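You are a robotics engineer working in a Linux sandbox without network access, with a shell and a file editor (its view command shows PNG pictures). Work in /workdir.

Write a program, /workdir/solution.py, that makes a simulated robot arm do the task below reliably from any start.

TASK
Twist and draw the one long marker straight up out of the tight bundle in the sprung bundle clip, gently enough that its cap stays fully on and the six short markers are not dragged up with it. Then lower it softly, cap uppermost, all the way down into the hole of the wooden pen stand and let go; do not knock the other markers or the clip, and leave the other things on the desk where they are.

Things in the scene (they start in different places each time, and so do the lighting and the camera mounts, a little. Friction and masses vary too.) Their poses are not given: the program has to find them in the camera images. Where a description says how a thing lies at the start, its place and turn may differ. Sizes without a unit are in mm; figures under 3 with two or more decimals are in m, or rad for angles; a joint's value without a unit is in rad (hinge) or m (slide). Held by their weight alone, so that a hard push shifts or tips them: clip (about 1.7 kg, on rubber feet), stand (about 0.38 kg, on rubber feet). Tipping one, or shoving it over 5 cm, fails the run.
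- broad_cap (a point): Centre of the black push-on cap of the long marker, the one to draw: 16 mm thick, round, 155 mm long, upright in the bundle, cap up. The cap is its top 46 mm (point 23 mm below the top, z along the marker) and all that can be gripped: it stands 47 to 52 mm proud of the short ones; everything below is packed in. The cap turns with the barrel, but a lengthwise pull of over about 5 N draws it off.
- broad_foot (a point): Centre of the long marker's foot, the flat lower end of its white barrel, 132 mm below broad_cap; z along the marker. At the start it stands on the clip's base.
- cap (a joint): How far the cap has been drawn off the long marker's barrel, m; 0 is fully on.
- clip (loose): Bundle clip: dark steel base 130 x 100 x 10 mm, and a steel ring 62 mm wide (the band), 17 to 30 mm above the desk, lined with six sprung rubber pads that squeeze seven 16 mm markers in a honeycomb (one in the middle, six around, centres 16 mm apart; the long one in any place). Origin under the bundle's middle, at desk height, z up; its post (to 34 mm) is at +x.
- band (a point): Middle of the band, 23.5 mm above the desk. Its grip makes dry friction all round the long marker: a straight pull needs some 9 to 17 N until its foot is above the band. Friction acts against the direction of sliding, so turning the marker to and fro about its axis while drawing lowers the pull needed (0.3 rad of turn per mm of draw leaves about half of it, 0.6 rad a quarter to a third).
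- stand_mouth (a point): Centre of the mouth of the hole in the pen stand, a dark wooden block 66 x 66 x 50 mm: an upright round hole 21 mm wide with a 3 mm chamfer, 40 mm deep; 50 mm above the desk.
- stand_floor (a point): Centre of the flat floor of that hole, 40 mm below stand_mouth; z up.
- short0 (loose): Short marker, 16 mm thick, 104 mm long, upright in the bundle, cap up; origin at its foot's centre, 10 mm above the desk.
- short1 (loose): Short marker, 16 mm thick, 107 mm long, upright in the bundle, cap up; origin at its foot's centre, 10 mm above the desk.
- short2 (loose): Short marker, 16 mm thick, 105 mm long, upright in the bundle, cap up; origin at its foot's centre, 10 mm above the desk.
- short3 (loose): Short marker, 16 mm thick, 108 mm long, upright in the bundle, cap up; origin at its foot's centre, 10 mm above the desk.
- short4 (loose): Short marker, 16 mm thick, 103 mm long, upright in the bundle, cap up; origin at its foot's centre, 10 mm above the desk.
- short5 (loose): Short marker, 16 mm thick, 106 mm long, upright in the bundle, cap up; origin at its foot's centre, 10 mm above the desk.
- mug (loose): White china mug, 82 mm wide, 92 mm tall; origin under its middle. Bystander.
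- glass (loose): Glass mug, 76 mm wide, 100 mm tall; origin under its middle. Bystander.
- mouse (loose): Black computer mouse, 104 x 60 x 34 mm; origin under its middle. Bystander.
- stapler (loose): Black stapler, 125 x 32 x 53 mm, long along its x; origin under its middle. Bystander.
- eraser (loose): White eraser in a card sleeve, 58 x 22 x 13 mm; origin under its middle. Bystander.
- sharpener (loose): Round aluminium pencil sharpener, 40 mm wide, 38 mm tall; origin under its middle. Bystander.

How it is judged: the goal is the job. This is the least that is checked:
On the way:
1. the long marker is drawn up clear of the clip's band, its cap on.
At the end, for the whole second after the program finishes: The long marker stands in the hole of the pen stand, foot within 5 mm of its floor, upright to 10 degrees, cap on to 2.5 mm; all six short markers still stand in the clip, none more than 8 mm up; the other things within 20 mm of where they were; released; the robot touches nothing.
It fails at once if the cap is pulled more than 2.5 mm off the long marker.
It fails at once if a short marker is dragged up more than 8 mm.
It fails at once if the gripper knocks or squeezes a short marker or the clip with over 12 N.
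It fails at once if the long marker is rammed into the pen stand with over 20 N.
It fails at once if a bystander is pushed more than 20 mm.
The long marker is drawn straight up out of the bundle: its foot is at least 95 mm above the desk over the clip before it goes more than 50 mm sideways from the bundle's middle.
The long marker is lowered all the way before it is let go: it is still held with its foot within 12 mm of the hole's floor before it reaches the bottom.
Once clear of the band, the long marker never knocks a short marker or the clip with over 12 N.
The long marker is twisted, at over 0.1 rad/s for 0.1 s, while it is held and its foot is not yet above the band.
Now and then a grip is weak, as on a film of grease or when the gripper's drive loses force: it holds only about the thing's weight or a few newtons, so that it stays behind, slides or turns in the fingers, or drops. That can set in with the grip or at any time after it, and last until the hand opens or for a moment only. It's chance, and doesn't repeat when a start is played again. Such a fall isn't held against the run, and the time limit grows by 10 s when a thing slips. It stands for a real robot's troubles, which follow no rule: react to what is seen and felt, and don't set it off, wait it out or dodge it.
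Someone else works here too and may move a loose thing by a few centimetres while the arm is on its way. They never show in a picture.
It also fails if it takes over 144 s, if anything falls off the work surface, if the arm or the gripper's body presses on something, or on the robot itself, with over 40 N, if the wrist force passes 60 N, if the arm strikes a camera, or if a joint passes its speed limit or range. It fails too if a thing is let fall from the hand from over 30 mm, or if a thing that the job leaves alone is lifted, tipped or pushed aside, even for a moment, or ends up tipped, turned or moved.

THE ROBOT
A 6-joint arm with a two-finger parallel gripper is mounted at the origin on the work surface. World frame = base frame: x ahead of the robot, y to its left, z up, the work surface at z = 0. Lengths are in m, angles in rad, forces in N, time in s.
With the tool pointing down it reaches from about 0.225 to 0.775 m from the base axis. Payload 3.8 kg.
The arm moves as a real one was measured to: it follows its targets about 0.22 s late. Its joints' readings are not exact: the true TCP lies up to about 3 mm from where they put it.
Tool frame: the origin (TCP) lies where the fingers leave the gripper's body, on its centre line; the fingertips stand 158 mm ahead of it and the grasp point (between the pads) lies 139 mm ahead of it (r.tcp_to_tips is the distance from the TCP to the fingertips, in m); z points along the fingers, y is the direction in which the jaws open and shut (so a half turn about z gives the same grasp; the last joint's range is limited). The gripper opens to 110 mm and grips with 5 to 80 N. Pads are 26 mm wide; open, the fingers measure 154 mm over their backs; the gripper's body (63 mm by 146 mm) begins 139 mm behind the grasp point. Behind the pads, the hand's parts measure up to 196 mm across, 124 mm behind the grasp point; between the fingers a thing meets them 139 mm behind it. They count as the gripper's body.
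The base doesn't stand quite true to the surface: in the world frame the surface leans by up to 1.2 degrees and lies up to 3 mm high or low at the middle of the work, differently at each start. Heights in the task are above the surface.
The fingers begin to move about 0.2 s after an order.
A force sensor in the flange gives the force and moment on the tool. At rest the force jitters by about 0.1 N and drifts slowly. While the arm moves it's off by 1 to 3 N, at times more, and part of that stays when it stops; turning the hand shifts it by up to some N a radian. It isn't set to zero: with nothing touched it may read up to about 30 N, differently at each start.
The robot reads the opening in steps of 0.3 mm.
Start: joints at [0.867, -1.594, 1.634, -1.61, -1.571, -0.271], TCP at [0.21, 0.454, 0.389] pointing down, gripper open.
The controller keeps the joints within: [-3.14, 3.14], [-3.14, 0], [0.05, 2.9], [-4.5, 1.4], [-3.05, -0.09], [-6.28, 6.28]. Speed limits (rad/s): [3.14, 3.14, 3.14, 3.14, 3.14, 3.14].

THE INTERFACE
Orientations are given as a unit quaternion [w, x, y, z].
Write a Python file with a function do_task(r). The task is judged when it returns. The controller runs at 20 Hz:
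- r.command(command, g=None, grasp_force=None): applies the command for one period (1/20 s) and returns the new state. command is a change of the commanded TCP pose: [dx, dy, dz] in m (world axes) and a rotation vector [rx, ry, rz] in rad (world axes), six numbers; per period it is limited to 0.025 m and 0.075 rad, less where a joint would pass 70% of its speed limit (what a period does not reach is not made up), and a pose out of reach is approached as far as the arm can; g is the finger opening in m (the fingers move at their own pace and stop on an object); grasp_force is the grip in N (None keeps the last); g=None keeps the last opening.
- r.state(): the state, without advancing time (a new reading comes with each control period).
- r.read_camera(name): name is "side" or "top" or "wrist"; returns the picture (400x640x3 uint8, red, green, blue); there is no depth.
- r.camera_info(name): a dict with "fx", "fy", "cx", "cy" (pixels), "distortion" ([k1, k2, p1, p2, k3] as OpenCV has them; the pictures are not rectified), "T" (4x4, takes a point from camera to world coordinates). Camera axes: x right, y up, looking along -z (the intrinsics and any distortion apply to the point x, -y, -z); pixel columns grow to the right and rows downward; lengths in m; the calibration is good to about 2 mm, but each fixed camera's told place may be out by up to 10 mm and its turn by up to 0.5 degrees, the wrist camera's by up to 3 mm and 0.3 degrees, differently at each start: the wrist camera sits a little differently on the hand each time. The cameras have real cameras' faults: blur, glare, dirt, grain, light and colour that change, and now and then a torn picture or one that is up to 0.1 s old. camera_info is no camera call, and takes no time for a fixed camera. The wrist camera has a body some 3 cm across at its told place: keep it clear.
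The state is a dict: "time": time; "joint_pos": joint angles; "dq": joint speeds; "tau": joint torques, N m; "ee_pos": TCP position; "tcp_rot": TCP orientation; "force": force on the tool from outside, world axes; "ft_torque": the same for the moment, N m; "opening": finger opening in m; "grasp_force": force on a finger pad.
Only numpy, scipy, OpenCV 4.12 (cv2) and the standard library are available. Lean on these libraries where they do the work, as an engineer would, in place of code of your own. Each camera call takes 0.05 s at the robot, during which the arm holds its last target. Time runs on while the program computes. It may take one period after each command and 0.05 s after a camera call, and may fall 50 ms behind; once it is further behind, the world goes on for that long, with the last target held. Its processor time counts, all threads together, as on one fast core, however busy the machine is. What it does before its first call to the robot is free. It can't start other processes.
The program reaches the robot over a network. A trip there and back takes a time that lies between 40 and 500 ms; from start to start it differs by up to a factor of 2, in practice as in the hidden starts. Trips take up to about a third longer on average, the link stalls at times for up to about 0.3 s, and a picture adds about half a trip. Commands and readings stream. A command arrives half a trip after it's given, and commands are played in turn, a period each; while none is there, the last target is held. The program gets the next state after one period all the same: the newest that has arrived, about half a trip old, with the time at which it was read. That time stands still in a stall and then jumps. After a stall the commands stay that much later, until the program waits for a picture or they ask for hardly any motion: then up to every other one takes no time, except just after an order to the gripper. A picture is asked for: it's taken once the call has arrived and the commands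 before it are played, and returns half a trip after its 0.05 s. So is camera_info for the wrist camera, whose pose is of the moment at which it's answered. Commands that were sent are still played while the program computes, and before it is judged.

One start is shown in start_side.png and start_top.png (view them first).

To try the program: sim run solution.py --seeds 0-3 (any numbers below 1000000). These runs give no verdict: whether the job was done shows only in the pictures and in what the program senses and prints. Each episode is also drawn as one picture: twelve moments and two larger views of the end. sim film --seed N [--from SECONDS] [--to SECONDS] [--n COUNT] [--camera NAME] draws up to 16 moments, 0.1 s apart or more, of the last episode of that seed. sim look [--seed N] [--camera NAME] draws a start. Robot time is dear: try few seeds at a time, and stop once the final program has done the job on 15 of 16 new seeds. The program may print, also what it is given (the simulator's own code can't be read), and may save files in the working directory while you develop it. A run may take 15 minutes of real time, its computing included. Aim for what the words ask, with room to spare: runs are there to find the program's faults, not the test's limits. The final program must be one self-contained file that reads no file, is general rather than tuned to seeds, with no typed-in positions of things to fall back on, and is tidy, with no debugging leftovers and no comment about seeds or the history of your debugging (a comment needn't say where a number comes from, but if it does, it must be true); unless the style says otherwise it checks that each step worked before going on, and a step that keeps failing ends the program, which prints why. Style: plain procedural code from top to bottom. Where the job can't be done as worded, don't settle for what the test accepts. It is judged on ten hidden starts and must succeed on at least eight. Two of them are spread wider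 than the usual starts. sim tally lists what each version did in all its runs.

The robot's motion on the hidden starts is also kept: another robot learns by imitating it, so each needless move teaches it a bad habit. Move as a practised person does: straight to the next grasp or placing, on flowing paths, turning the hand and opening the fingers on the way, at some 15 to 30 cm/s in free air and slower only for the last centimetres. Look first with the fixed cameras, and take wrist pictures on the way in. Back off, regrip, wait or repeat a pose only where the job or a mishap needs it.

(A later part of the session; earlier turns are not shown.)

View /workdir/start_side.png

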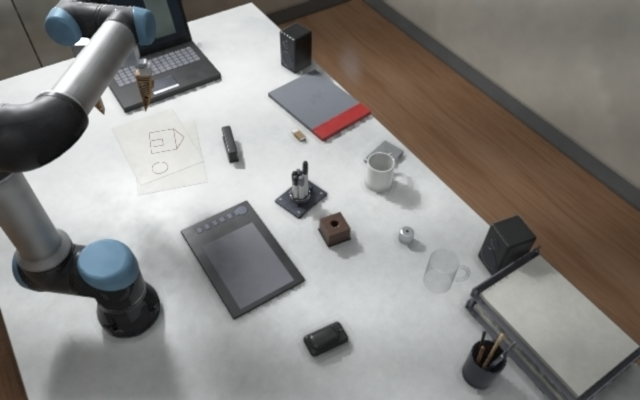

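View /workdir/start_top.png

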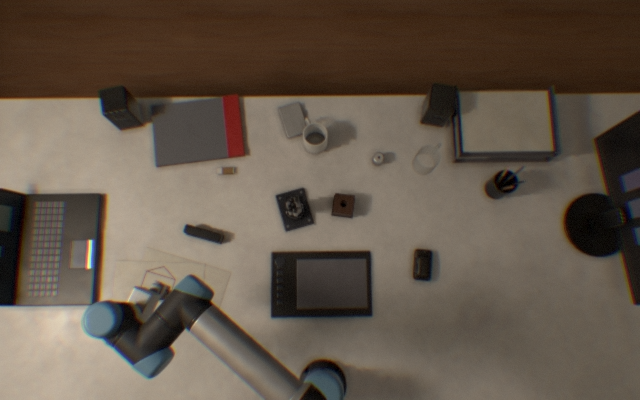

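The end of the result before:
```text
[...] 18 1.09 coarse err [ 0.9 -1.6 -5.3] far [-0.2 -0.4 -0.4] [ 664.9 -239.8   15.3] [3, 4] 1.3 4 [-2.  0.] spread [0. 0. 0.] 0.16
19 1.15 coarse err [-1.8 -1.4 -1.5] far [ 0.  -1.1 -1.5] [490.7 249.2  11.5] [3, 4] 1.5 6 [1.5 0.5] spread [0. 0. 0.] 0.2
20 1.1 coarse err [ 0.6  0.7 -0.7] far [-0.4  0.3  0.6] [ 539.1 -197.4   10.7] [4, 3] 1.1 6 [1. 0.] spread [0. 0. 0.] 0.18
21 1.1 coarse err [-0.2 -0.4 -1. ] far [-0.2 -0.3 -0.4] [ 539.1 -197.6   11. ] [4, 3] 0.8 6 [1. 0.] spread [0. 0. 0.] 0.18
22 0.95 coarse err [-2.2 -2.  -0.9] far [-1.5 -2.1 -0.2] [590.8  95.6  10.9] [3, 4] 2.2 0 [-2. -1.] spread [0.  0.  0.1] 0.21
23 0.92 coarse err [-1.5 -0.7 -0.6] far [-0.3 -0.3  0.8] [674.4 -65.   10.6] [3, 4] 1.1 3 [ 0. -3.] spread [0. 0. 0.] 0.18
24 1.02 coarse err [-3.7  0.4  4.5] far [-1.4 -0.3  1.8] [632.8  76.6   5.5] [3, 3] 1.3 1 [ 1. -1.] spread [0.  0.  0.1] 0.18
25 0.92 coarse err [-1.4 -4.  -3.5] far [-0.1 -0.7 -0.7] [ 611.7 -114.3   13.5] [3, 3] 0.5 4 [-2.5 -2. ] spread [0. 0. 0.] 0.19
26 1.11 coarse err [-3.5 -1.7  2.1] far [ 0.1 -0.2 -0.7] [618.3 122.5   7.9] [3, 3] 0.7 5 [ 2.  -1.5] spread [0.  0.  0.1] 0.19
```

```bash
cd /workdir; cp solution.py solution_dbg.txt; sed -i "/print('DBG/d" solution.py; awk 'length>120' solution.py; sed -n '1,45p;200,700p' solution.py
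```

```bash
cd /workdir; sim run solution.py --seeds 100-107
```

```text
"""Twist the long marker out of the bundle clip and stand it in the pen stand.

The fixed cameras find the clip and the stand. Two wrist pictures on the way in place the cap. The marker is
drawn in to-and-fro sweeps, carried over, lined up with the hole in one more picture and lowered to the floor.
"""
import cv2
import numpy as np
from scipy.ndimage import convolve1d, map_coordinates, maximum_filter
from scipy.optimize import least_squares
from scipy.spatial.transform import Rotation

cv2.setNumThreads(1)

# Sizes, m.
TIPS = 0.158                    # TCP to fingertips
PAD_HALF = 0.0126               # half the width of a pad, as pictures show it
LENGTH, RADIUS, CAP = 0.155, 0.008, 0.046
BASE_TOP = 0.010                # the clip's base, on which the markers stand
BASE_HALF = (0.064, 0.049)      # as pictures show it
BUNDLE = np.array([-0.005, 0.0, 0.0])       # the bundle's middle, from the middle of the base
SCREWS = np.array([[x, y, 0.001] for x in (-0.0497, 0.0497) for y in (-0.0367, 0.0367)])
SLOTS = np.array([[0.0, 0.0, 0.0]] + [[0.016 * np.cos(a), 0.016 * np.sin(a), 0.0] for a in np.arange(6) * np.pi / 3])
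STAND_TOP, HOLE_RADIUS, HOLE_DEPTH = 0.050, 0.0105, 0.040
STAND_HALF = 0.0323             # as pictures show it
UP = np.array([0.0, 0.0, 1.0])

# How the job is done.
WORK_MIDDLE, WORK_REACH = np.array([0.55, 0.0, 0.0]), (0.25, 0.45)      # the part of the desk that is searched
GRIP_TOP = TIPS - 0.036         # TCP to the top of the gripped cap
FIRM, LIGHT = 40.0, 5.0         # N; the light grip lets the marker slide before it can be rammed
BAND, FREE = 0.020, 0.027       # drawn this far, the foot leaves the band, and is well above it
PITCH = ([0.009, 0.020, 0.025], [0.0009, 0.0018, 0.003])        # at a height drawn, the rise per rad of twist
DRAWN_AT_MOST = ([0.025, 0.03, 0.06, 0.09], [0.040, 0.023, 0.018, 0.013])   # by the drag felt, N m
SWEEP = 1.3                     # rad to either side while twisting
TWIST_SPEED, TURN_SPEED = 1.44, 1.0         # rad/s in the band and in free air
CARRY = 0.150                   # height of the foot above the desk while it is carried
IN_HOLE = 0.022                 # stopped deeper than this below the mouth, the foot is on the floor
PERIOD = 0.05
TRIES = 4


class Failed(Exception):
    """A step that cannot be done."""


    k = rise.argmax(1)
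    found = pixels + t[4:-4][k, None] * across
    return found, across, rise.max(1) * (k > 0) * (k < rise.shape[1] - 1) * sample(view["clear"], found)


def edge_errors(view, points, edges):
    pixels, across, strength = edges
    return np.sum((project(view, points) - pixels) * across, -1) * np.clip(strength / 0.05, 0, 1)


def contrast(view, points, normals, gap):
    """How surely outlines are brighter on the side their normals point to, from -1 to 1."""
    dark, bright = (sample(view["log"], project(view, points + s * normals)) for s in (-gap, gap))
    return np.mean((bright - dark) / (np.abs(bright - dark) + 0.25), -1)


def mount_shift(view, opening):
    """How far the wrist camera sits from its told place, judged by the pads' outline (view in the tool frame)."""
    points, runs = [], []
    for y in (-opening / 2, opening / 2):
        points += [[x, y, TIPS] for x in np.linspace(-0.008, 0.008, 8)]
        points += [[PAD_HALF, y, z] for z in np.linspace(0.100, 0.148, 12)]
        runs += [[1.0, 0.0, 0.0]] * 8 + [UP] * 12
    points = np.array(points)
    normals = unit(np.cross(runs, points - view["T"][:3, 3]))
    shifts = level_grid(0.005, 0.0005)[:, None]
    inner, outer = (sample(view["colour"], project(view, points - shifts + s * normals)) for s in (-0.0008, 0.0008))
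    shift = shifts[np.minimum(np.linalg.norm(outer - inner, axis=2), 0.4).sum(1).argmax(), 0]
    edges = find_edges(view, "colour", points - shift, normals, 2.5)
    return refine(lambda s: np.r_[edge_errors(view, points - s, edges), s / 0.002], shift)


def clip_marks(view, base, yaw):
    """What a view shows of the clip's base near a rough pose: its screws' numbers and pixels, and its edges."""
    smooth = cv2.GaussianBlur(view["log"], (0, 0), 1.4)
    ring = cv2.circle(np.zeros((13, 13), np.uint8), (6, 6), 6, 1)
    blobs = np.maximum(smooth - cv2.dilate(smooth, ring), 0) * view["clear"]        # brighter than all round
    sight = base - view["T"][:3, 3]
    bases = np.vstack([base + level_grid(0.009, 0.001) + dz * sight / sight[2] for dz in (-0.008, 0.0, 0.008)])
    yaws = yaw + np.radians(np.arange(-8, 8.1, 1.0))
    fits = np.array([np.tanh(sample(blobs, project(view, bases[:, None] + turn(a).apply(SCREWS))) / 0.25).sum(1)
                     for a in yaws])
    i, j = np.unravel_index(fits.argmax(), fits.shape)
    base, rotation = bases[j], turn(yaws[i])

    grid, numbers, pixels = level_grid(3.5, 0.25)[:, :2], [], []
    for number, expected in enumerate(project(view, base + rotation.apply(SCREWS))):
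        value, strength = sample(smooth, expected + grid), sample(blobs, expected + grid).max()
        if strength > 0.08:
            numbers.append(number)
            pixels.append(expected + np.average(grid, 0, np.maximum(value - value.max() + 0.3 * strength, 0)))
    outline, normals = rectangle(*BASE_HALF, 8)
    edges = find_edges(view, "grey", base + rotation.apply(outline), rotation.apply(normals), 3)
    return view, numbers, np.reshape(pixels, (-1, 2)), edges


def fit_clip(marks, base, yaw, height_doubt):
    """The middle of the top of the clip's base and its yaw, from its marks in one or more views."""
    def errors(q):
        screws, rim = (q[:3] + turn(q[3]).apply(points) for points in (SCREWS, rectangle(*BASE_HALF, 8)[0]))
        parts = [[0.3 * (q[2] - base[2]) / height_doubt]]
        for view, numbers, pixels, edges in marks:
            parts += [(project(view, screws[numbers]) - pixels).ravel(), 0.08 * edge_errors(view, rim, edges)]
        return np.concatenate(parts)

    scale = [0.001, 0.001, 0.001, 0.02]
    pose = refine(errors, refine(lambda q: 0.1 * errors(q), np.r_[base, yaw], scale), scale)
    return pose[:3], pose[3]


def cap_scores(view, tops):
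    """How well a dark upright cap on a white barrel shows with its top at each of tops."""
    sight = tops.mean(0) - view["T"][:3, 3]
    side = unit(np.cross(sight, UP))
    far = np.cross(side, unit(sight))
    a = np.linspace(0, np.pi, 11)[:, None]
    dome = np.cos(a) * side + np.sin(a) * far
    depth = np.linspace(0.012, 0.042, 6)[:, None]
    a = np.linspace(0.25, 0.75, 5)[:, None] * np.pi
    rim = np.cos(a) * side - np.sin(a) * np.cross(UP, side)
    points = np.vstack([0.0070 * dome - 0.005 * UP, 0.0073 * side - depth * UP, -0.0073 * side - depth * UP,
                        RADIUS * rim - CAP * UP])
    normals = np.vstack([dome, np.tile(side, (6, 1)), np.tile(-side, (6, 1)), np.tile(-far, (5, 1))])
    return contrast(view, tops[:, None] + points, normals, 1.5 * np.linalg.norm(sight) / view["fx"])


def bundle_yaw(views, base, yaw):
    """Settle the half turn of the clip's yaw by the side of the base's middle on which the bright band lies."""
    ring, normals = circle(0.031, 32)

    def band_score(candidate):
        middle = base + turn(candidate).apply(BUNDLE) + 0.018 * UP
        facing = [normals @ (view["T"][:3, 3] - middle) > 0 for view in views]
        return sum(contrast(view, middle + ring[f], -normals[f], 0.003) for view, f in zip(views, facing))

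    return max((yaw, yaw + np.pi), key=band_score)


def find_long_marker(views, base, yaw, slots, rises):
    """The long marker's slot, how far it is up in it, its foot and its top, by the first (slanting) view.

    None if it does not show, or shows about as well in another of the slots."""
    feet = base + turn(bundle_yaw(views, base, yaw)).apply(BUNDLE + SLOTS)
    leans = level_grid(0.006, 0.0005)
    scores = np.array([[cap_scores(views[0], feet[slot] + (LENGTH + rise) * UP + leans) for rise in rises]
                       for slot in slots]) - 0.07 * np.sum((leans / 0.006) ** 2, 1)
    i, j, k = np.unravel_index(scores.argmax(), scores.shape)
    if scores.max() < max(0.27, np.delete(scores, i, 0).max(initial=0) + 0.07):
        return None
    foot = feet[slots[i]] + rises[j] * UP
    return dict(slot=slots[i], rise=rises[j], foot=foot, top=foot + LENGTH * UP + leans[k])


def fit_stand(view, mouth, yaw):
    """The middle of the stand's mouth from its top's outline and its hole, and how many edge points fit."""
    square, square_normals = rectangle(STAND_HALF, STAND_HALF, 12)
    ring, ring_normals = circle(HOLE_RADIUS, 20)
    pose = np.r_[mouth, yaw, 0.0]

    def outlines(q):
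        return q[:3] + turn(q[3]).apply(square), q[:3] + ring + q[4] * ring_normals - 0.002 * UP

    def errors(q):
        top, hole = outlines(q)
        return np.r_[edge_errors(view, top, edges[0]), 0.6 * edge_errors(view, hole, edges[1])]

    for span in (4.5, 2.5):
        top, hole = outlines(pose)
        edges = (find_edges(view, "wood", top, turn(pose[3]).apply(square_normals), span),
                 find_edges(view, "wood", hole, -ring_normals, span))
        pose = refine(lambda q: np.r_[errors(q), [(q[2] - mouth[2]) / 0.008] * 12, q[4] / 0.001], pose,
                      [0.001, 0.001, 0.001, 0.02, 0.001])
    return pose[:3], np.sum((np.r_[edges[0][2], edges[1][2]] > 0.03) & (np.abs(errors(pose)) < 1.2))


def held_cap(view):
    """How far ahead of the TCP the top of the cap between the fingers is (view in the tool frame)."""
    a = np.linspace(-0.8, 0.8, 7)
    far = np.stack([np.cos(a), np.sin(a), 0 * a], -1)
    points, normals = np.vstack([0.0072 * far + 0.004 * UP, CAP * UP - RADIUS * far]), np.vstack([far, -far])
    tops = np.arange(0.060, TIPS + 0.005, 0.001)[:, None, None] * UP
    shade = sample(view["grey"], project(view, tops + level_grid(0.005, 0.00125) + 0.002 * UP)).mean(1)
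    top = tops[(contrast(view, points + tops, normals, 0.0012) - 0.5 * np.log(shade)).argmax(), 0, 2]
    edges = find_edges(view, "grey", points + top * UP, normals, 2)
    return refine(lambda q: edge_errors(view, points + q * UP, edges), [top])[0]


def held_foot(view, top, reach):
    """The held marker's foot in the tool frame, within reach of the tool's axis, by its white end on the stand."""
    a = np.linspace(-1.5, 1.5, 11)
    near = np.stack([-np.cos(a), np.sin(a), 0 * a], -1)
    points = (top + LENGTH - 0.001) * UP + 0.0073 * near
    leans = np.array([[x, y, 0.0] for x in np.arange(-reach, reach, 0.001) for y in np.arange(-0.003, 0.004, 0.001)])
    score = contrast(view, points + leans[:, None], -near, 0.0012) - 0.1 * (leans[:, 0] / reach) ** 2
    lean = leans[score.argmax()] if score.max() > 0.3 else np.zeros(3)
    edges = find_edges(view, "grey", points + lean, -near, 2.5)
    lean = refine(lambda q: np.r_[edge_errors(view, points + [*q, 0], edges), q / 0.0008], lean[:2])
    return np.r_[lean, top + LENGTH]


def hole_is_filled(view, mouth):
    """Whether something stands out of the hole and hides part of the wood round it."""
    pixels = project(view, mouth + circle(0.018, 36)[0])
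    redness = -sample(view["wood"], pixels) / sample(view["grey"], pixels)
    return np.median(redness) > 0.05 and np.sum(redness < 0.5 * np.median(redness)) >= 2


# ---------------------------------------------------------------- the arm

def tcp_pose(state):
    return np.array(state["ee_pos"]), Rotation.from_quat(state["tcp_rot"], scalar_first=True)


def step_to(r, hand, position, rotation, **grip):
    """One control period towards a pose; hand keeps the pose commanded so far."""
    change = np.r_[position - hand["position"], (rotation * hand["rotation"].inv()).as_rotvec()]
    hand.update(position=position, rotation=rotation)
    return r.command(change, **grip)


def hold(r, seconds, **grip):
    for _ in range(round(seconds / PERIOD)):
        r.command(np.zeros(6), **grip)


def leg(position, rotation, speed, **grip):
    """A straight piece of a move, with the gripper's orders while it is travelled."""
    return position, rotation, speed, grip


def move(r, hand, legs, stop=None, blend=0.45):
    """Follow legs in one flowing move, corners rounded over blend seconds. False if stop(state) cut it short."""
    first = hand["rotation"]
    times, knots = [0.0], [np.r_[hand["position"], 0, 0, 0]]
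    for position, rotation, speed, _ in legs:
        knots.append(np.r_[position, (rotation * first.inv()).as_rotvec()])
        way = knots[-1] - knots[-2]
        times.append(times[-1] + max(np.linalg.norm(way[:3]) / speed, np.linalg.norm(way[3:]) / TURN_SPEED, PERIOD))
    t = np.arange(-blend / 2, times[-1] + blend / 2 + PERIOD, PERIOD)
    window = np.hanning(2 * round(blend / PERIOD / 2) + 1)
    path = np.stack([np.interp(t, times, k) for k in np.transpose(knots)], -1)
    path = convolve1d(path, window / window.sum(), axis=0, mode="nearest")
    for pose, number in zip(path[1:], np.searchsorted(times[1:-1], t[1:])):
        state = step_to(r, hand, pose[:3], Rotation.from_rotvec(pose[3:]) * first, **legs[number][3])
        if stop is not None and stop(state):
            return False
    return True


def wrist_views(r, hand):
    """A wrist picture once the arm has settled, as a view in the tool frame and one in the world frame."""
    hold(r, 0.35)
    own = make_view(r.read_camera("wrist"), hand["camera"], slice(0, 220))
    state = r.state()
    if not hand["mount_known"]:
        own["T"][:3, 3] += mount_shift(own, state["opening"])
        hand["mount_known"] = True
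    finger = [(0, TIPS), (0, 0.03), (0.013, 0.118), (0.027, 0.07), (0.07, 0.0)]
    for side in (-1, 1):
        hide(own, [[x, side * (state["opening"] / 2 + y), z] for x in (-0.013, 0.013) for y, z in finger])
    return own, dict(own, T=pose_matrix(*tcp_pose(state)) @ own["T"])


def empty(state):
    return state["opening"] < 0.008


# ---------------------------------------------------------------- the steps

def survey(r):
    """Rough places of the clip's base and the stand's mouth, from the fixed cameras."""
    for _ in range(TRIES):
        top, side = (make_view(r.read_camera(name), r.camera_info(name), slice(130, 400)) for name in ("top", "side"))
        base, _, clip_score = spot(match_clip, top, WORK_MIDDLE + BASE_TOP * UP, WORK_REACH, 0.004, side)
        mouth, _, stand_score = spot(match_stand, top, WORK_MIDDLE + STAND_TOP * UP, WORK_REACH, 0.004, side)
        if clip_score > 0.55 and stand_score > 0.35:
            return base, mouth
    raise Failed("the fixed cameras do not show the clip and the stand")


def reach_cap(r, hand, base, slots, rises):
    """Look at the bundle aslant on the way in, then with the open fingers round the cap.

    Returns the long marker (see find_long_marker) and the middle of the clip's base."""
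    upright = hand["upright"]
    way = level(base - hand["position"])
    heading = unit(way) if np.linalg.norm(way) > 0.15 else upright.apply([0.0, -1.0, 0.0])
    for attempt in range(TRIES):
        eye = base - 0.21 * turn(0.4 * attempt).apply(heading) + (0.40 + max(rises)) * UP
        aim = upright.apply(hand["camera"]["T"][:3, :3] @ [0.25, 0.12, -1.0])
        tilted = swing(aim, base + 0.07 * UP - eye) * upright
        move(r, hand, [leg(eye - tilted.apply(hand["camera"]["T"][:3, 3]), tilted, 0.28)])
        _, far = wrist_views(r, hand)
        seen, yaw, score = spot(match_clip, far, base, (0.07, 0.07), 0.002)
        if score < 0.55:
            continue
        marks = [clip_marks(far, seen, yaw)]
        base, yaw = fit_clip(marks, seen, yaw, 0.003)
        marker = find_long_marker([far], base, yaw, slots, rises)
        if marker is None:
            continue

        above = marker["top"] + (TIPS + 0.035) * UP
        move(r, hand, [leg(above, upright, 0.25, g=0.08), leg(above - 0.05 * UP, upright, 0.12)])
        _, near = wrist_views(r, hand)
        seen, _, score = spot(match_clip, near, base, (0.05, 0.05), 0.002)
        if score > 0.5 and np.linalg.norm(seen - base) < 0.012:
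            base, yaw = fit_clip(marks + [clip_marks(near, seen, yaw)], base, yaw, 0.01)
            return find_long_marker([far, near], base, yaw, slots, rises) or marker, base
        print("the clip is not where it was: looking again")
        move(r, hand, [leg(above, upright, 0.15)])
    raise Failed("the long marker does not show in the bundle")


def grip_cap(r, hand, position, rotation, opening):
    """Close on the cap at a pose. Returns how far ahead of the TCP its top is, or None if it is not held."""
    move(r, hand, [leg(position, rotation, 0.06, g=opening)], blend=0.3)
    hold(r, 0.1)
    hold(r, 0.25, g=0.0, grasp_force=FIRM)
    own, _ = wrist_views(r, hand)
    return held_cap(own) if not empty(r.state()) and r.state()["opening"] < 0.020 else None


def band_drag(readings):
    """The moment that resists twisting, from (angle, speed, moment) readings of the last sweep each way.

    The sensor's offset changes with the hand's angle, so the two sweeps are compared at equal angles."""
    moving = np.reshape([row for row in readings if abs(row[1]) > 0.6], (-1, 3))
    sweeps = [s for s in np.split(moving, np.flatnonzero(np.diff(np.sign(moving[:, 1]))) + 1) if len(s) > 12][-2:]
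    if len(sweeps) < 2:
        return None
    sweeps = [s[s[:, 0].argsort()] for s in sweeps]
    angles = np.linspace(max(s[0, 0] for s in sweeps), min(s[-1, 0] for s in sweeps), 20)
    one, other = (np.interp(angles, s[:, 0], s[:, 2]) for s in sweeps)
    return abs(np.median(one - other)) / 2


def twist_up(r, hand, middle, drawn, least_drag):
    """Draw the marker along its axis in sweeps to either side of the rotation middle, rising only while turning.

    Returns how far it should now be drawn: clear of the band, or less if the band's drag is lost too soon."""
    position, axis = hand["position"], -middle.apply(UP)
    angle = (hand["rotation"] * middle.inv()).as_rotvec() @ axis
    highest, readings = position[2] + 0.036, []
    while drawn < FREE and position[2] < highest:
        way = (-SWEEP if angle > 0.1 else SWEEP) - angle
        periods = np.arange(int(abs(way) / (TWIST_SPEED * PERIOD)) + 6) + 0.5
        pace = np.sin(np.pi / 2 * np.minimum(np.minimum(periods, periods[::-1]) / 5, 1)) ** 2
        for k, change in zip(periods, way * pace / pace.sum()):
            rise = abs(change) * np.interp(drawn, *PITCH) if 6 < k < len(periods) - 3 else 0.0
            angle, position, drawn = angle + change, position + rise * axis, drawn + rise
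            state = step_to(r, hand, position, Rotation.from_rotvec(angle * axis) * middle)
            if empty(state):
                return drawn
            readings.append((state["joint_pos"][5], state["dq"][5], state["ft_torque"][2]))
        drag = band_drag(readings)
        if drag is not None:
            if drag < least_drag * np.interp(drawn, [0.014, 0.022], [1.0, 0.0]):
                return drawn
            drawn = min(drawn, np.interp(drag, *DRAWN_AT_MOST))
    return drawn


def draw_marker(r, hand, marker):
    """Grip the cap and twist the marker up out of the band, gripping anew if it stays behind.

    Returns how far ahead of the TCP its top is, or None if it is not held."""
    axis = unit(marker["top"] - marker["foot"])
    middle = swing(hand["rotation"].apply(UP), -axis) * hand["rotation"]
    least_drag = 0.035 if marker["slot"] else 0.014         # N m; the middle marker turns more easily
    drawn = max(marker["rise"] - 0.010, 0.0)                # a rise seen from afar is only rough
    lowest = marker["top"] + GRIP_TOP * axis
    top = grip_cap(r, hand, lowest, middle, 0.035)
    for _ in range(2 * TRIES):
        if top is None:
            return None
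        drawn = twist_up(r, hand, middle, drawn, least_drag)
        own, _ = wrist_views(r, hand)
        if empty(r.state()):
            return None
        slip = held_cap(own) - top
        top, drawn = top + slip, max(drawn - max(slip, 0.0), 0.0)
        if top > TIPS - 0.018 or (slip > 0.0015 and drawn < BAND):
            print("the cap has slipped in the fingers: gripping anew")
            hold(r, 0.3, g=0.026)
            down = min(top - GRIP_TOP, (hand["position"] - lowest) @ axis)
            top = grip_cap(r, hand, hand["position"] - down * axis, hand["rotation"], 0.026)
        elif drawn > FREE - 0.003:
            return top
    raise Failed("the marker keeps slipping in the fingers")


def over_stand(mouth, rotation, foot):
    """The TCP's place for a look at the hole: the foot just above the stand, a little beyond the hole."""
    return mouth + 0.013 * UP + rotation.apply([0.012, 0.0, 0.0] - foot)


def carry(r, hand, top, desk, mouth):
    """Lift the marker straight out and bring its foot to just above the stand. False if it is lost."""
    start, rotation, foot = hand["position"], hand["rotation"], (top + LENGTH) * UP
    axis = -rotation.apply(UP)
    out = start + (desk + CARRY - (start + rotation.apply(foot))[2]) * axis
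    goal = over_stand(mouth, rotation, foot)
    return move(r, hand, [leg(start + 0.01 * axis, rotation, 0.04), leg(out, rotation, 0.15),
                          leg(level(goal) + (out[2] - 0.01) * UP, rotation, 0.25), leg(goal, rotation, 0.15)], empty)


def lower(r, hand, entry):
    """Lower the foot through the mouth (TCP at entry) until it is stopped. True if the floor was felt."""
    rotation, rest, pressed = hand["rotation"], r.state()["force"][2], []
    axis = -rotation.apply(UP)

    def stop(state):
        """A touch deep in the hole ends the move at once; higher up it may be the chamfer and has to last."""
        if state["force"][2] - rest < 4.0:
            pressed.clear()
            return empty(state)
        pressed.append((state["time"], entry[2] - state["ee_pos"][2]))
        return pressed[0][1] > IN_HOLE or state["time"] - pressed[0][0] > 0.22

    move(r, hand, [leg(entry + 0.008 * axis, rotation, 0.06),
                   leg(entry - 0.012 * axis, rotation, 0.022, grasp_force=LIGHT),
                   leg(entry - (HOLE_DEPTH - 0.006) * axis, rotation, 0.04),
                   leg(entry - (HOLE_DEPTH + 0.016) * axis, rotation, 0.008)], stop, blend=0.3)
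    return bool(pressed) and pressed[0][1] > IN_HOLE


def stand_marker(r, hand, mouth):
    """Line the foot up with the hole and lower it to the floor. Returns the mouth's place and whether it got there."""
    rotation, lean, reach = hand["rotation"], 0.006, 0.07
    for _ in range(2 * TRIES):
        own, view = wrist_views(r, hand)
        if empty(r.state()):
            return mouth, False
        top = held_cap(own)
        foot = held_foot(own, top, lean)
        hide(own, np.vstack([end + circle(RADIUS, 12)[0] for end in (top * UP, foot)]))
        rough, yaw, score = spot(match_stand, view, mouth, (reach, reach), 0.002)
        seen, count = fit_stand(view, rough, yaw)
        if score < 0.22 or count < 18:
            print("the stand does not show under the hand: looking from higher up")
            move(r, hand, [leg(over_stand(mouth, rotation, foot) + 0.08 * UP, rotation, 0.15)])
            reach = 0.14
            continue
        mouth, entry = level(seen) + mouth[2] * UP, seen - rotation.apply(foot)
        goal = over_stand(mouth, rotation, foot)
        away = np.linalg.norm(goal - hand["position"])
        if away > 0.05 or (away > 0.006 and count < 38):        # far off, or half hidden by the fingers
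            move(r, hand, [leg(level(goal) + hand["position"][2] * UP, rotation, 0.15), leg(goal, rotation, 0.15)])
            continue
        if lower(r, hand, entry):
            return mouth, True

        own, _ = wrist_views(r, hand)
        if empty(r.state()):
            return mouth, False
        foot[2] = held_cap(own) + LENGTH
        if seen[2] - (hand["position"] + rotation.apply(foot))[2] > IN_HOLE:     # down, though it slid in the fingers
            return mouth, True
        print("the foot missed the hole: lifting it to look again")
        move(r, hand, [leg(over_stand(mouth, rotation, foot * UP) + 0.005 * UP, rotation, 0.08)])
        lean = 0.02
    raise Failed("the marker's foot cannot be brought into the hole")


def let_go(r, hand, mouth):
    """Open the fingers and rise clear. True if the marker was seen standing in the hole by itself."""
    hold(r, 0.3, g=0.06)
    _, view = wrist_views(r, hand)
    move(r, hand, [leg(hand["position"] + 0.08 * UP, hand["rotation"], 0.15)])
    hold(r, 0.25)
    return hole_is_filled(view, mouth)


def do_job(r):
    position, rotation = tcp_pose(r.state())
    camera = r.camera_info("wrist")
    camera["T"] = np.linalg.inv(pose_matrix(position, rotation)) @ camera["T"]
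    hand = dict(position=position, rotation=rotation, camera=camera, mount_known=False,
                upright=turn(-0.5) * swing(rotation.apply(UP), -UP) * rotation)

    rough_base, mouth = survey(r)
    marker, base = reach_cap(r, hand, rough_base, range(len(SLOTS)), [0.0])
    mouth = mouth + (base - rough_base) * [1, 1, 0.3]       # the top camera's error is much the same at both

    for _ in range(TRIES):
        top = draw_marker(r, hand, marker)
        if top is not None and carry(r, hand, top, base[2] - BASE_TOP, mouth):
            break
        print("the marker is not in the hand: looking for it in the bundle")
        move(r, hand, [leg(level(hand["position"]) + (base[2] + 0.42) * UP, hand["rotation"], 0.15, g=0.08)])
        marker, base = reach_cap(r, hand, base, [marker["slot"]], np.arange(0.0, 0.061, 0.004))
    else:
        raise Failed("the marker cannot be held")

    mouth, lowered = stand_marker(r, hand, mouth)
    if not let_go(r, hand, mouth):
        raise Failed("the marker is not seen standing in the hole" if lowered else "the marker fell from the hand")
    print("the marker stands in the pen stand" if lowered else "the marker slipped from the hand into the hole")


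def do_task(r):
    try:
        do_job(r)
    except Failed as reason:
        print("stopped:", reason)
```

```text
seed 100: ran (42.01 s, 0.3 s of it while the program computed)
  peaks (forces smoothed over 0.04 s; joint_speed as a share of its limit): {'wrist_N': 9.97, 'joint_speed': 0.45}
  printed:
    the marker stands in the pen stand
seed 101: ran (41.91 s, 0.42 s of it while the program computed)
  peaks (forces smoothed over 0.04 s; joint_speed as a share of its limit): {'wrist_N': 11.34, 'joint_speed': 0.45}
  printed:
    the marker stands in the pen stand
seed 102: ran (44.23 s, 0.33 s of it while the program computed)
  peaks (forces smoothed over 0.04 s; joint_speed as a share of its limit): {'wrist_N': 10.12, 'joint_speed': 0.45}; upsets: ['stand was moved 26 mm at 33.3 s']
  printed:
    the marker stands in the pen stand
seed 103: ran (43.5 s, 0.31 s of it while the program computed)
  peaks (forces smoothed over 0.04 s; joint_speed as a share of its limit): {'wrist_N': 9.54, 'joint_speed': 0.45}; upsets: ['stand was moved 18 mm at 33.9 s']
  printed:
    the marker stands in the pen stand
seed 104: ran (43.49 s, 0.35 s of it while the program computed)
  peaks (forces smoothed over 0.04 s; joint_speed as a share of its limit): {'wrist_N': 10.32, 'joint_speed': 0.45}
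  printed:
    the marker stands in the pen stand
seed 105: ran (41.29 s, 0.37 s of it while the program computed)
  peaks (forces smoothed over 0.04 s; joint_speed as a share of its limit): {'wrist_N': 11.14, 'joint_speed': 0.45}; upsets: ['stand was moved 29 mm at 33.6 s']
  printed:
    the marker stands in the pen stand
seed 106: ran (45.25 s, 0.38 s of it while the program computed)
  peaks (forces smoothed over 0.04 s; joint_speed as a share of its limit): {'wrist_N': 9.9, 'joint_speed': 0.45}
  printed:
    the marker stands in the pen stand
seed 107: ran (43.75 s, 0.39 s of it while the program computed)
  peaks (forces smoothed over 0.04 s; joint_speed as a share of its limit): {'wrist_N': 9.89, 'joint_speed': 0.44}
  printed:
    the marker stands in the pen stand
seed 100 drawn, picture: /workdir/pics/film_42_100.png
seed 101 drawn, picture: /workdir/pics/film_42_101.png
seed 102 drawn, picture: /workdir/pics/film_42_102.png
seed 103 drawn, picture: /workdir/pics/film_42_103.png
seed 104 drawn, picture: /workdir/pics/film_42_104.png
seed 105 drawn, picture: /workdir/pics/film_42_105.png
seed 106 drawn, picture: /workdir/pics/film_42_106.png
seed 107 drawn, picture: /workdir/pics/film_42_107.png
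8 run
```

```bash
cd /workdir; sim run solution.py --seeds 108-115 | grep -v drawn; python3 - <<'E'
import cv2,glob,numpy as np
T=[]
for s in range(100,116):
    a=cv2.imread(sorted(glob.glob(f'pics/film_*_{s}.png'))[-1])
    w=a[795:985,215:395];t=a[785:975,760:1060]
    T.append(cv2.putText((255*(np.hstack([w,t])/255.)**.75).astype(np.uint8),str(s),(3,15),0,.5,(0,0,255),2))
cv2.imwrite('m0.png',cv2.resize(np.vstack([np.hstack(T[i:i+2]) for i in range(0,8,2)]),None,fx=2,fy=2,interpolation=cv2.INTER_CUBIC))
cv2.imwrite('m1.png',cv2.resize(np.vstack([np.hstack(T[i:i+2]) for i in range(8,16,2)]),None,fx=2,fy=2,interpolation=cv2.INTER_CUBIC))
E
```

View /workdir/m0.png

View /workdir/m1.png

```text
seed 108: ran (42.88 s, 0.38 s of it while the program computed)
  peaks (forces smoothed over 0.04 s; joint_speed as a share of its limit): {'wrist_N': 10.18, 'joint_speed': 0.45}; upsets: ['stand was moved 27 mm at 33.5 s']
  printed:
    the marker stands in the pen stand
seed 109: ran (46.72 s, 0.34 s of it while the program computed)
  peaks (forces smoothed over 0.04 s; joint_speed as a share of its limit): {'wrist_N': 10.83, 'joint_speed': 0.45}
  printed:
    the marker stands in the pen stand
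seed 110: ran (42.63 s, 0.3 s of it while the program computed)
  peaks (forces smoothed over 0.04 s; joint_speed as a share of its limit): {'wrist_N': 10.32, 'joint_speed': 0.45}
  printed:
    the marker stands in the pen stand
seed 111: ran (42.1 s, 0.32 s of it while the program computed)
  peaks (forces smoothed over 0.04 s; joint_speed as a share of its limit): {'wrist_N': 11.12, 'joint_speed': 0.45}
  printed:
    the marker stands in the pen stand
seed 112: ran (41.11 s, 0.3 s of it while the program computed)
  peaks (forces smoothed over 0.04 s; joint_speed as a share of its limit): {'wrist_N': 9.7, 'joint_speed': 0.45}
  printed:
    the marker stands in the pen stand
seed 113: ran (43.45 s, 0.34 s of it while the program computed)
  peaks (forces smoothed over 0.04 s; joint_speed as a share of its limit): {'wrist_N': 10.51, 'joint_speed': 0.45}
  printed:
    the marker stands in the pen stand
seed 114: ran (45.68 s, 0.38 s of it while the program computed)
  peaks (forces smoothed over 0.04 s; joint_speed as a share of its limit): {'wrist_N': 11.47, 'joint_speed': 0.45}
  printed:
    the marker stands in the pen stand
seed 115: ran (41.71 s, 0.37 s of it while the program computed)
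  peaks (forces smoothed over 0.04 s; joint_speed as a share of its limit): {'wrist_N': 10.45, 'joint_speed': 0.45}
  printed:
    the marker stands in the pen stand
8 run
```

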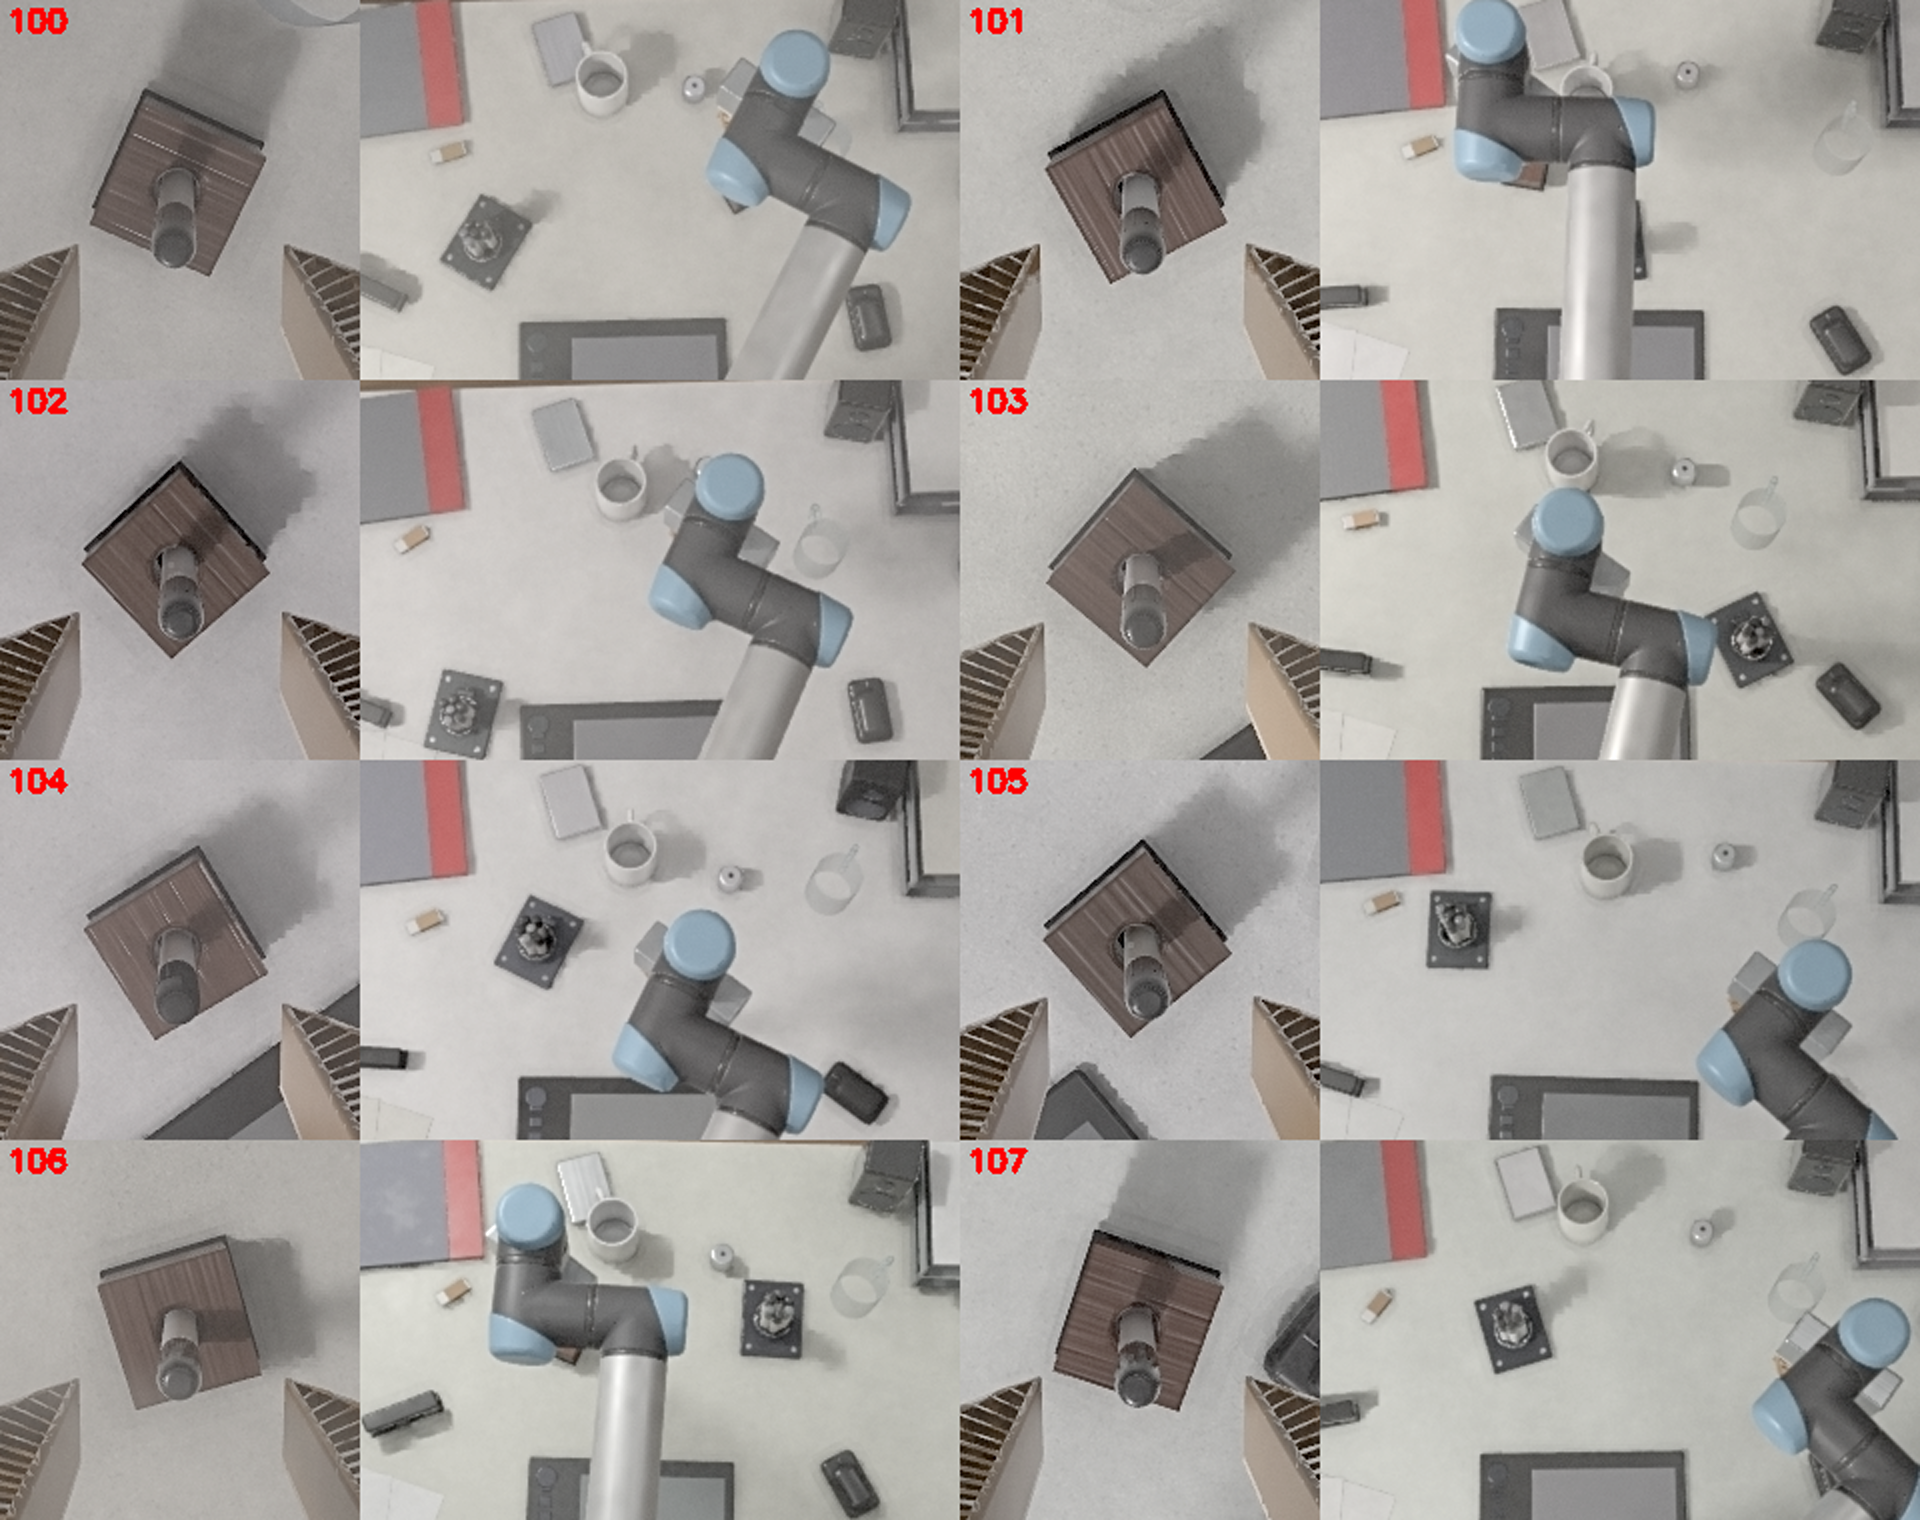

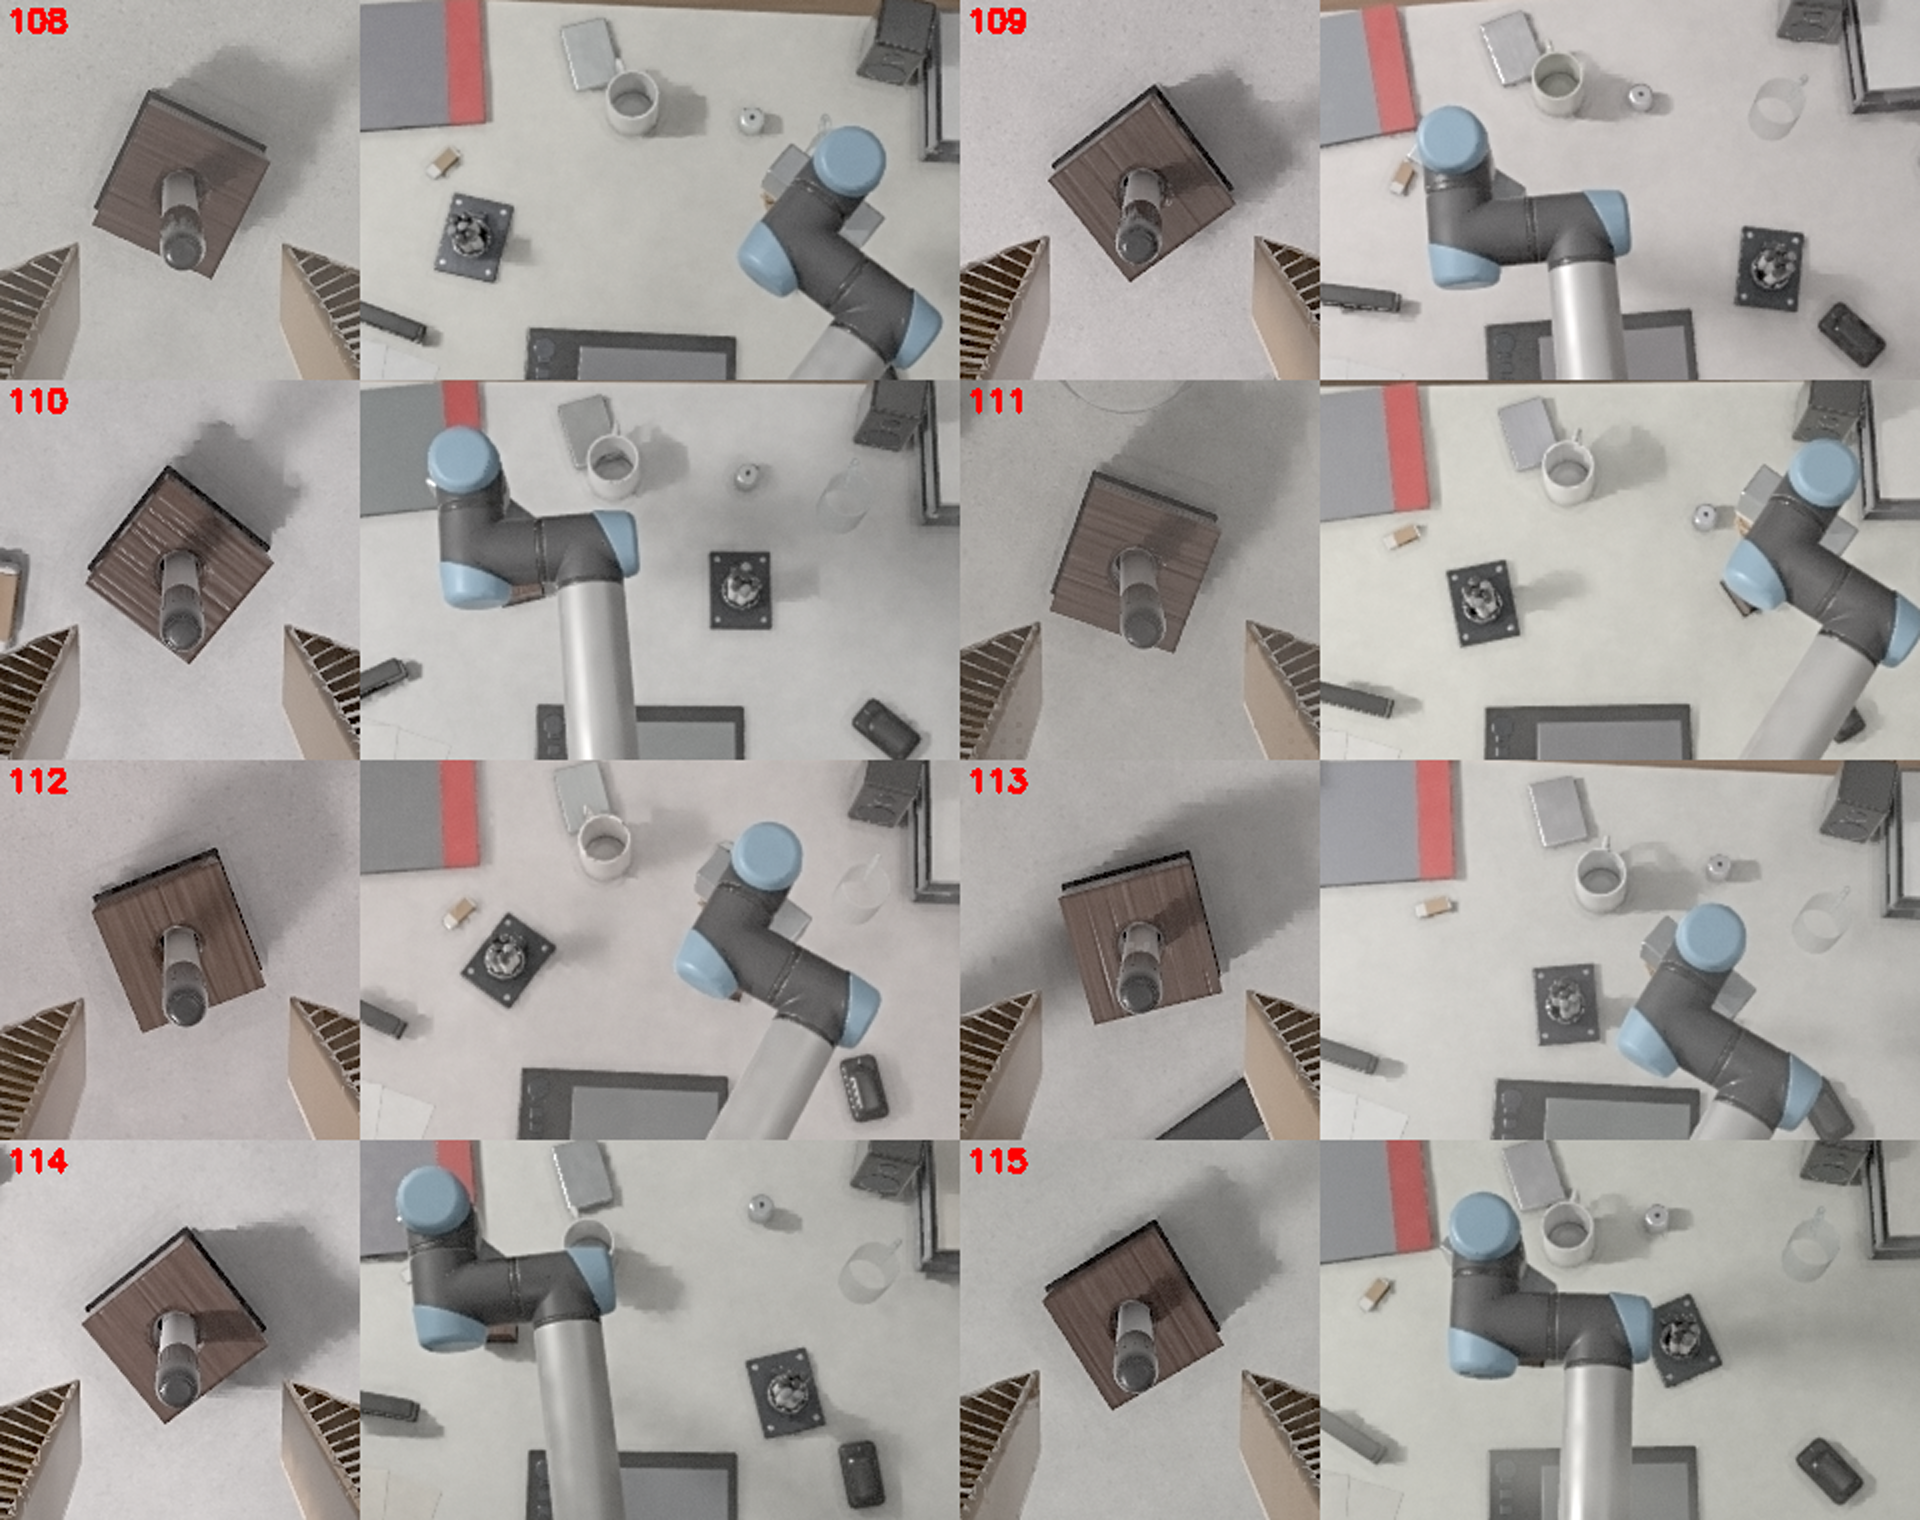

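```bash
cd /workdir; sim tally | cut -c1-220; grep -nE "DBG|seed|open\(" solution.py; cmp <(sed "/print('DBG/d" solution_dbg.txt) solution.py && echo unchanged
```

```text
version 1, probe0.py: 2 runs, on seeds 0-1; peak wrist force 0 N, highest fall 0 mm, largest shift of a thing to be left alone 0 mm
version 2, probe1.py: 5 runs, on seeds 0-4; peak wrist force 2 N, highest fall 0 mm, largest shift of a thing to be left alone 0 mm
version 3, dev.py: 3 runs, on seeds 2-4; peak wrist force 14 N, highest fall 50 mm, largest shift of a thing to be left alone 0 mm
version 4, dev.py: 4 runs, on seeds 5-8; peak wrist force 11 N, highest fall 0 mm, largest shift of a thing to be left alone 0 mm
version 5, dev.py: 8 runs, on seeds 9-16; peak wrist force 12 N, highest fall 0 mm, largest shift of a thing to be left alone 0 mm
version 6, dev.py: 4 runs, on seeds 17-20; peak wrist force 11 N, highest fall 0 mm, largest shift of a thing to be left alone 0 mm
version 7, dev.py: 1 runs, on seeds 21; peak wrist force 10 N, highest fall 0 mm, largest shift of a thing to be left alone 0 mm
version 8, dev.py: 1 runs, on seeds 22; peak wrist force 5 N, highest fall 0 mm, largest shift of a thing to be left alone 0 mm
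version 9, dev.py: 1 runs, on seeds 22; peak wrist force 11 N, highest fall 0 mm, largest shift of a thing to be left alone 0 mm
version 10, dev.py: 1 runs, on seeds 11; peak wrist force 10 N, highest fall 0 mm, largest shift of a thing to be left alone 0 mm
version 11, dev.py: 4 runs, on seeds 24-27; peak wrist force 12 N, highest fall 2 mm, largest shift of a thing to be left alone 0 mm
version 12, solution.py as it stands: 16 runs, on seeds 100-115; peak wrist force 12 N, highest fall 0 mm, largest shift of a thing to be left alone 0 mm
unchanged
```

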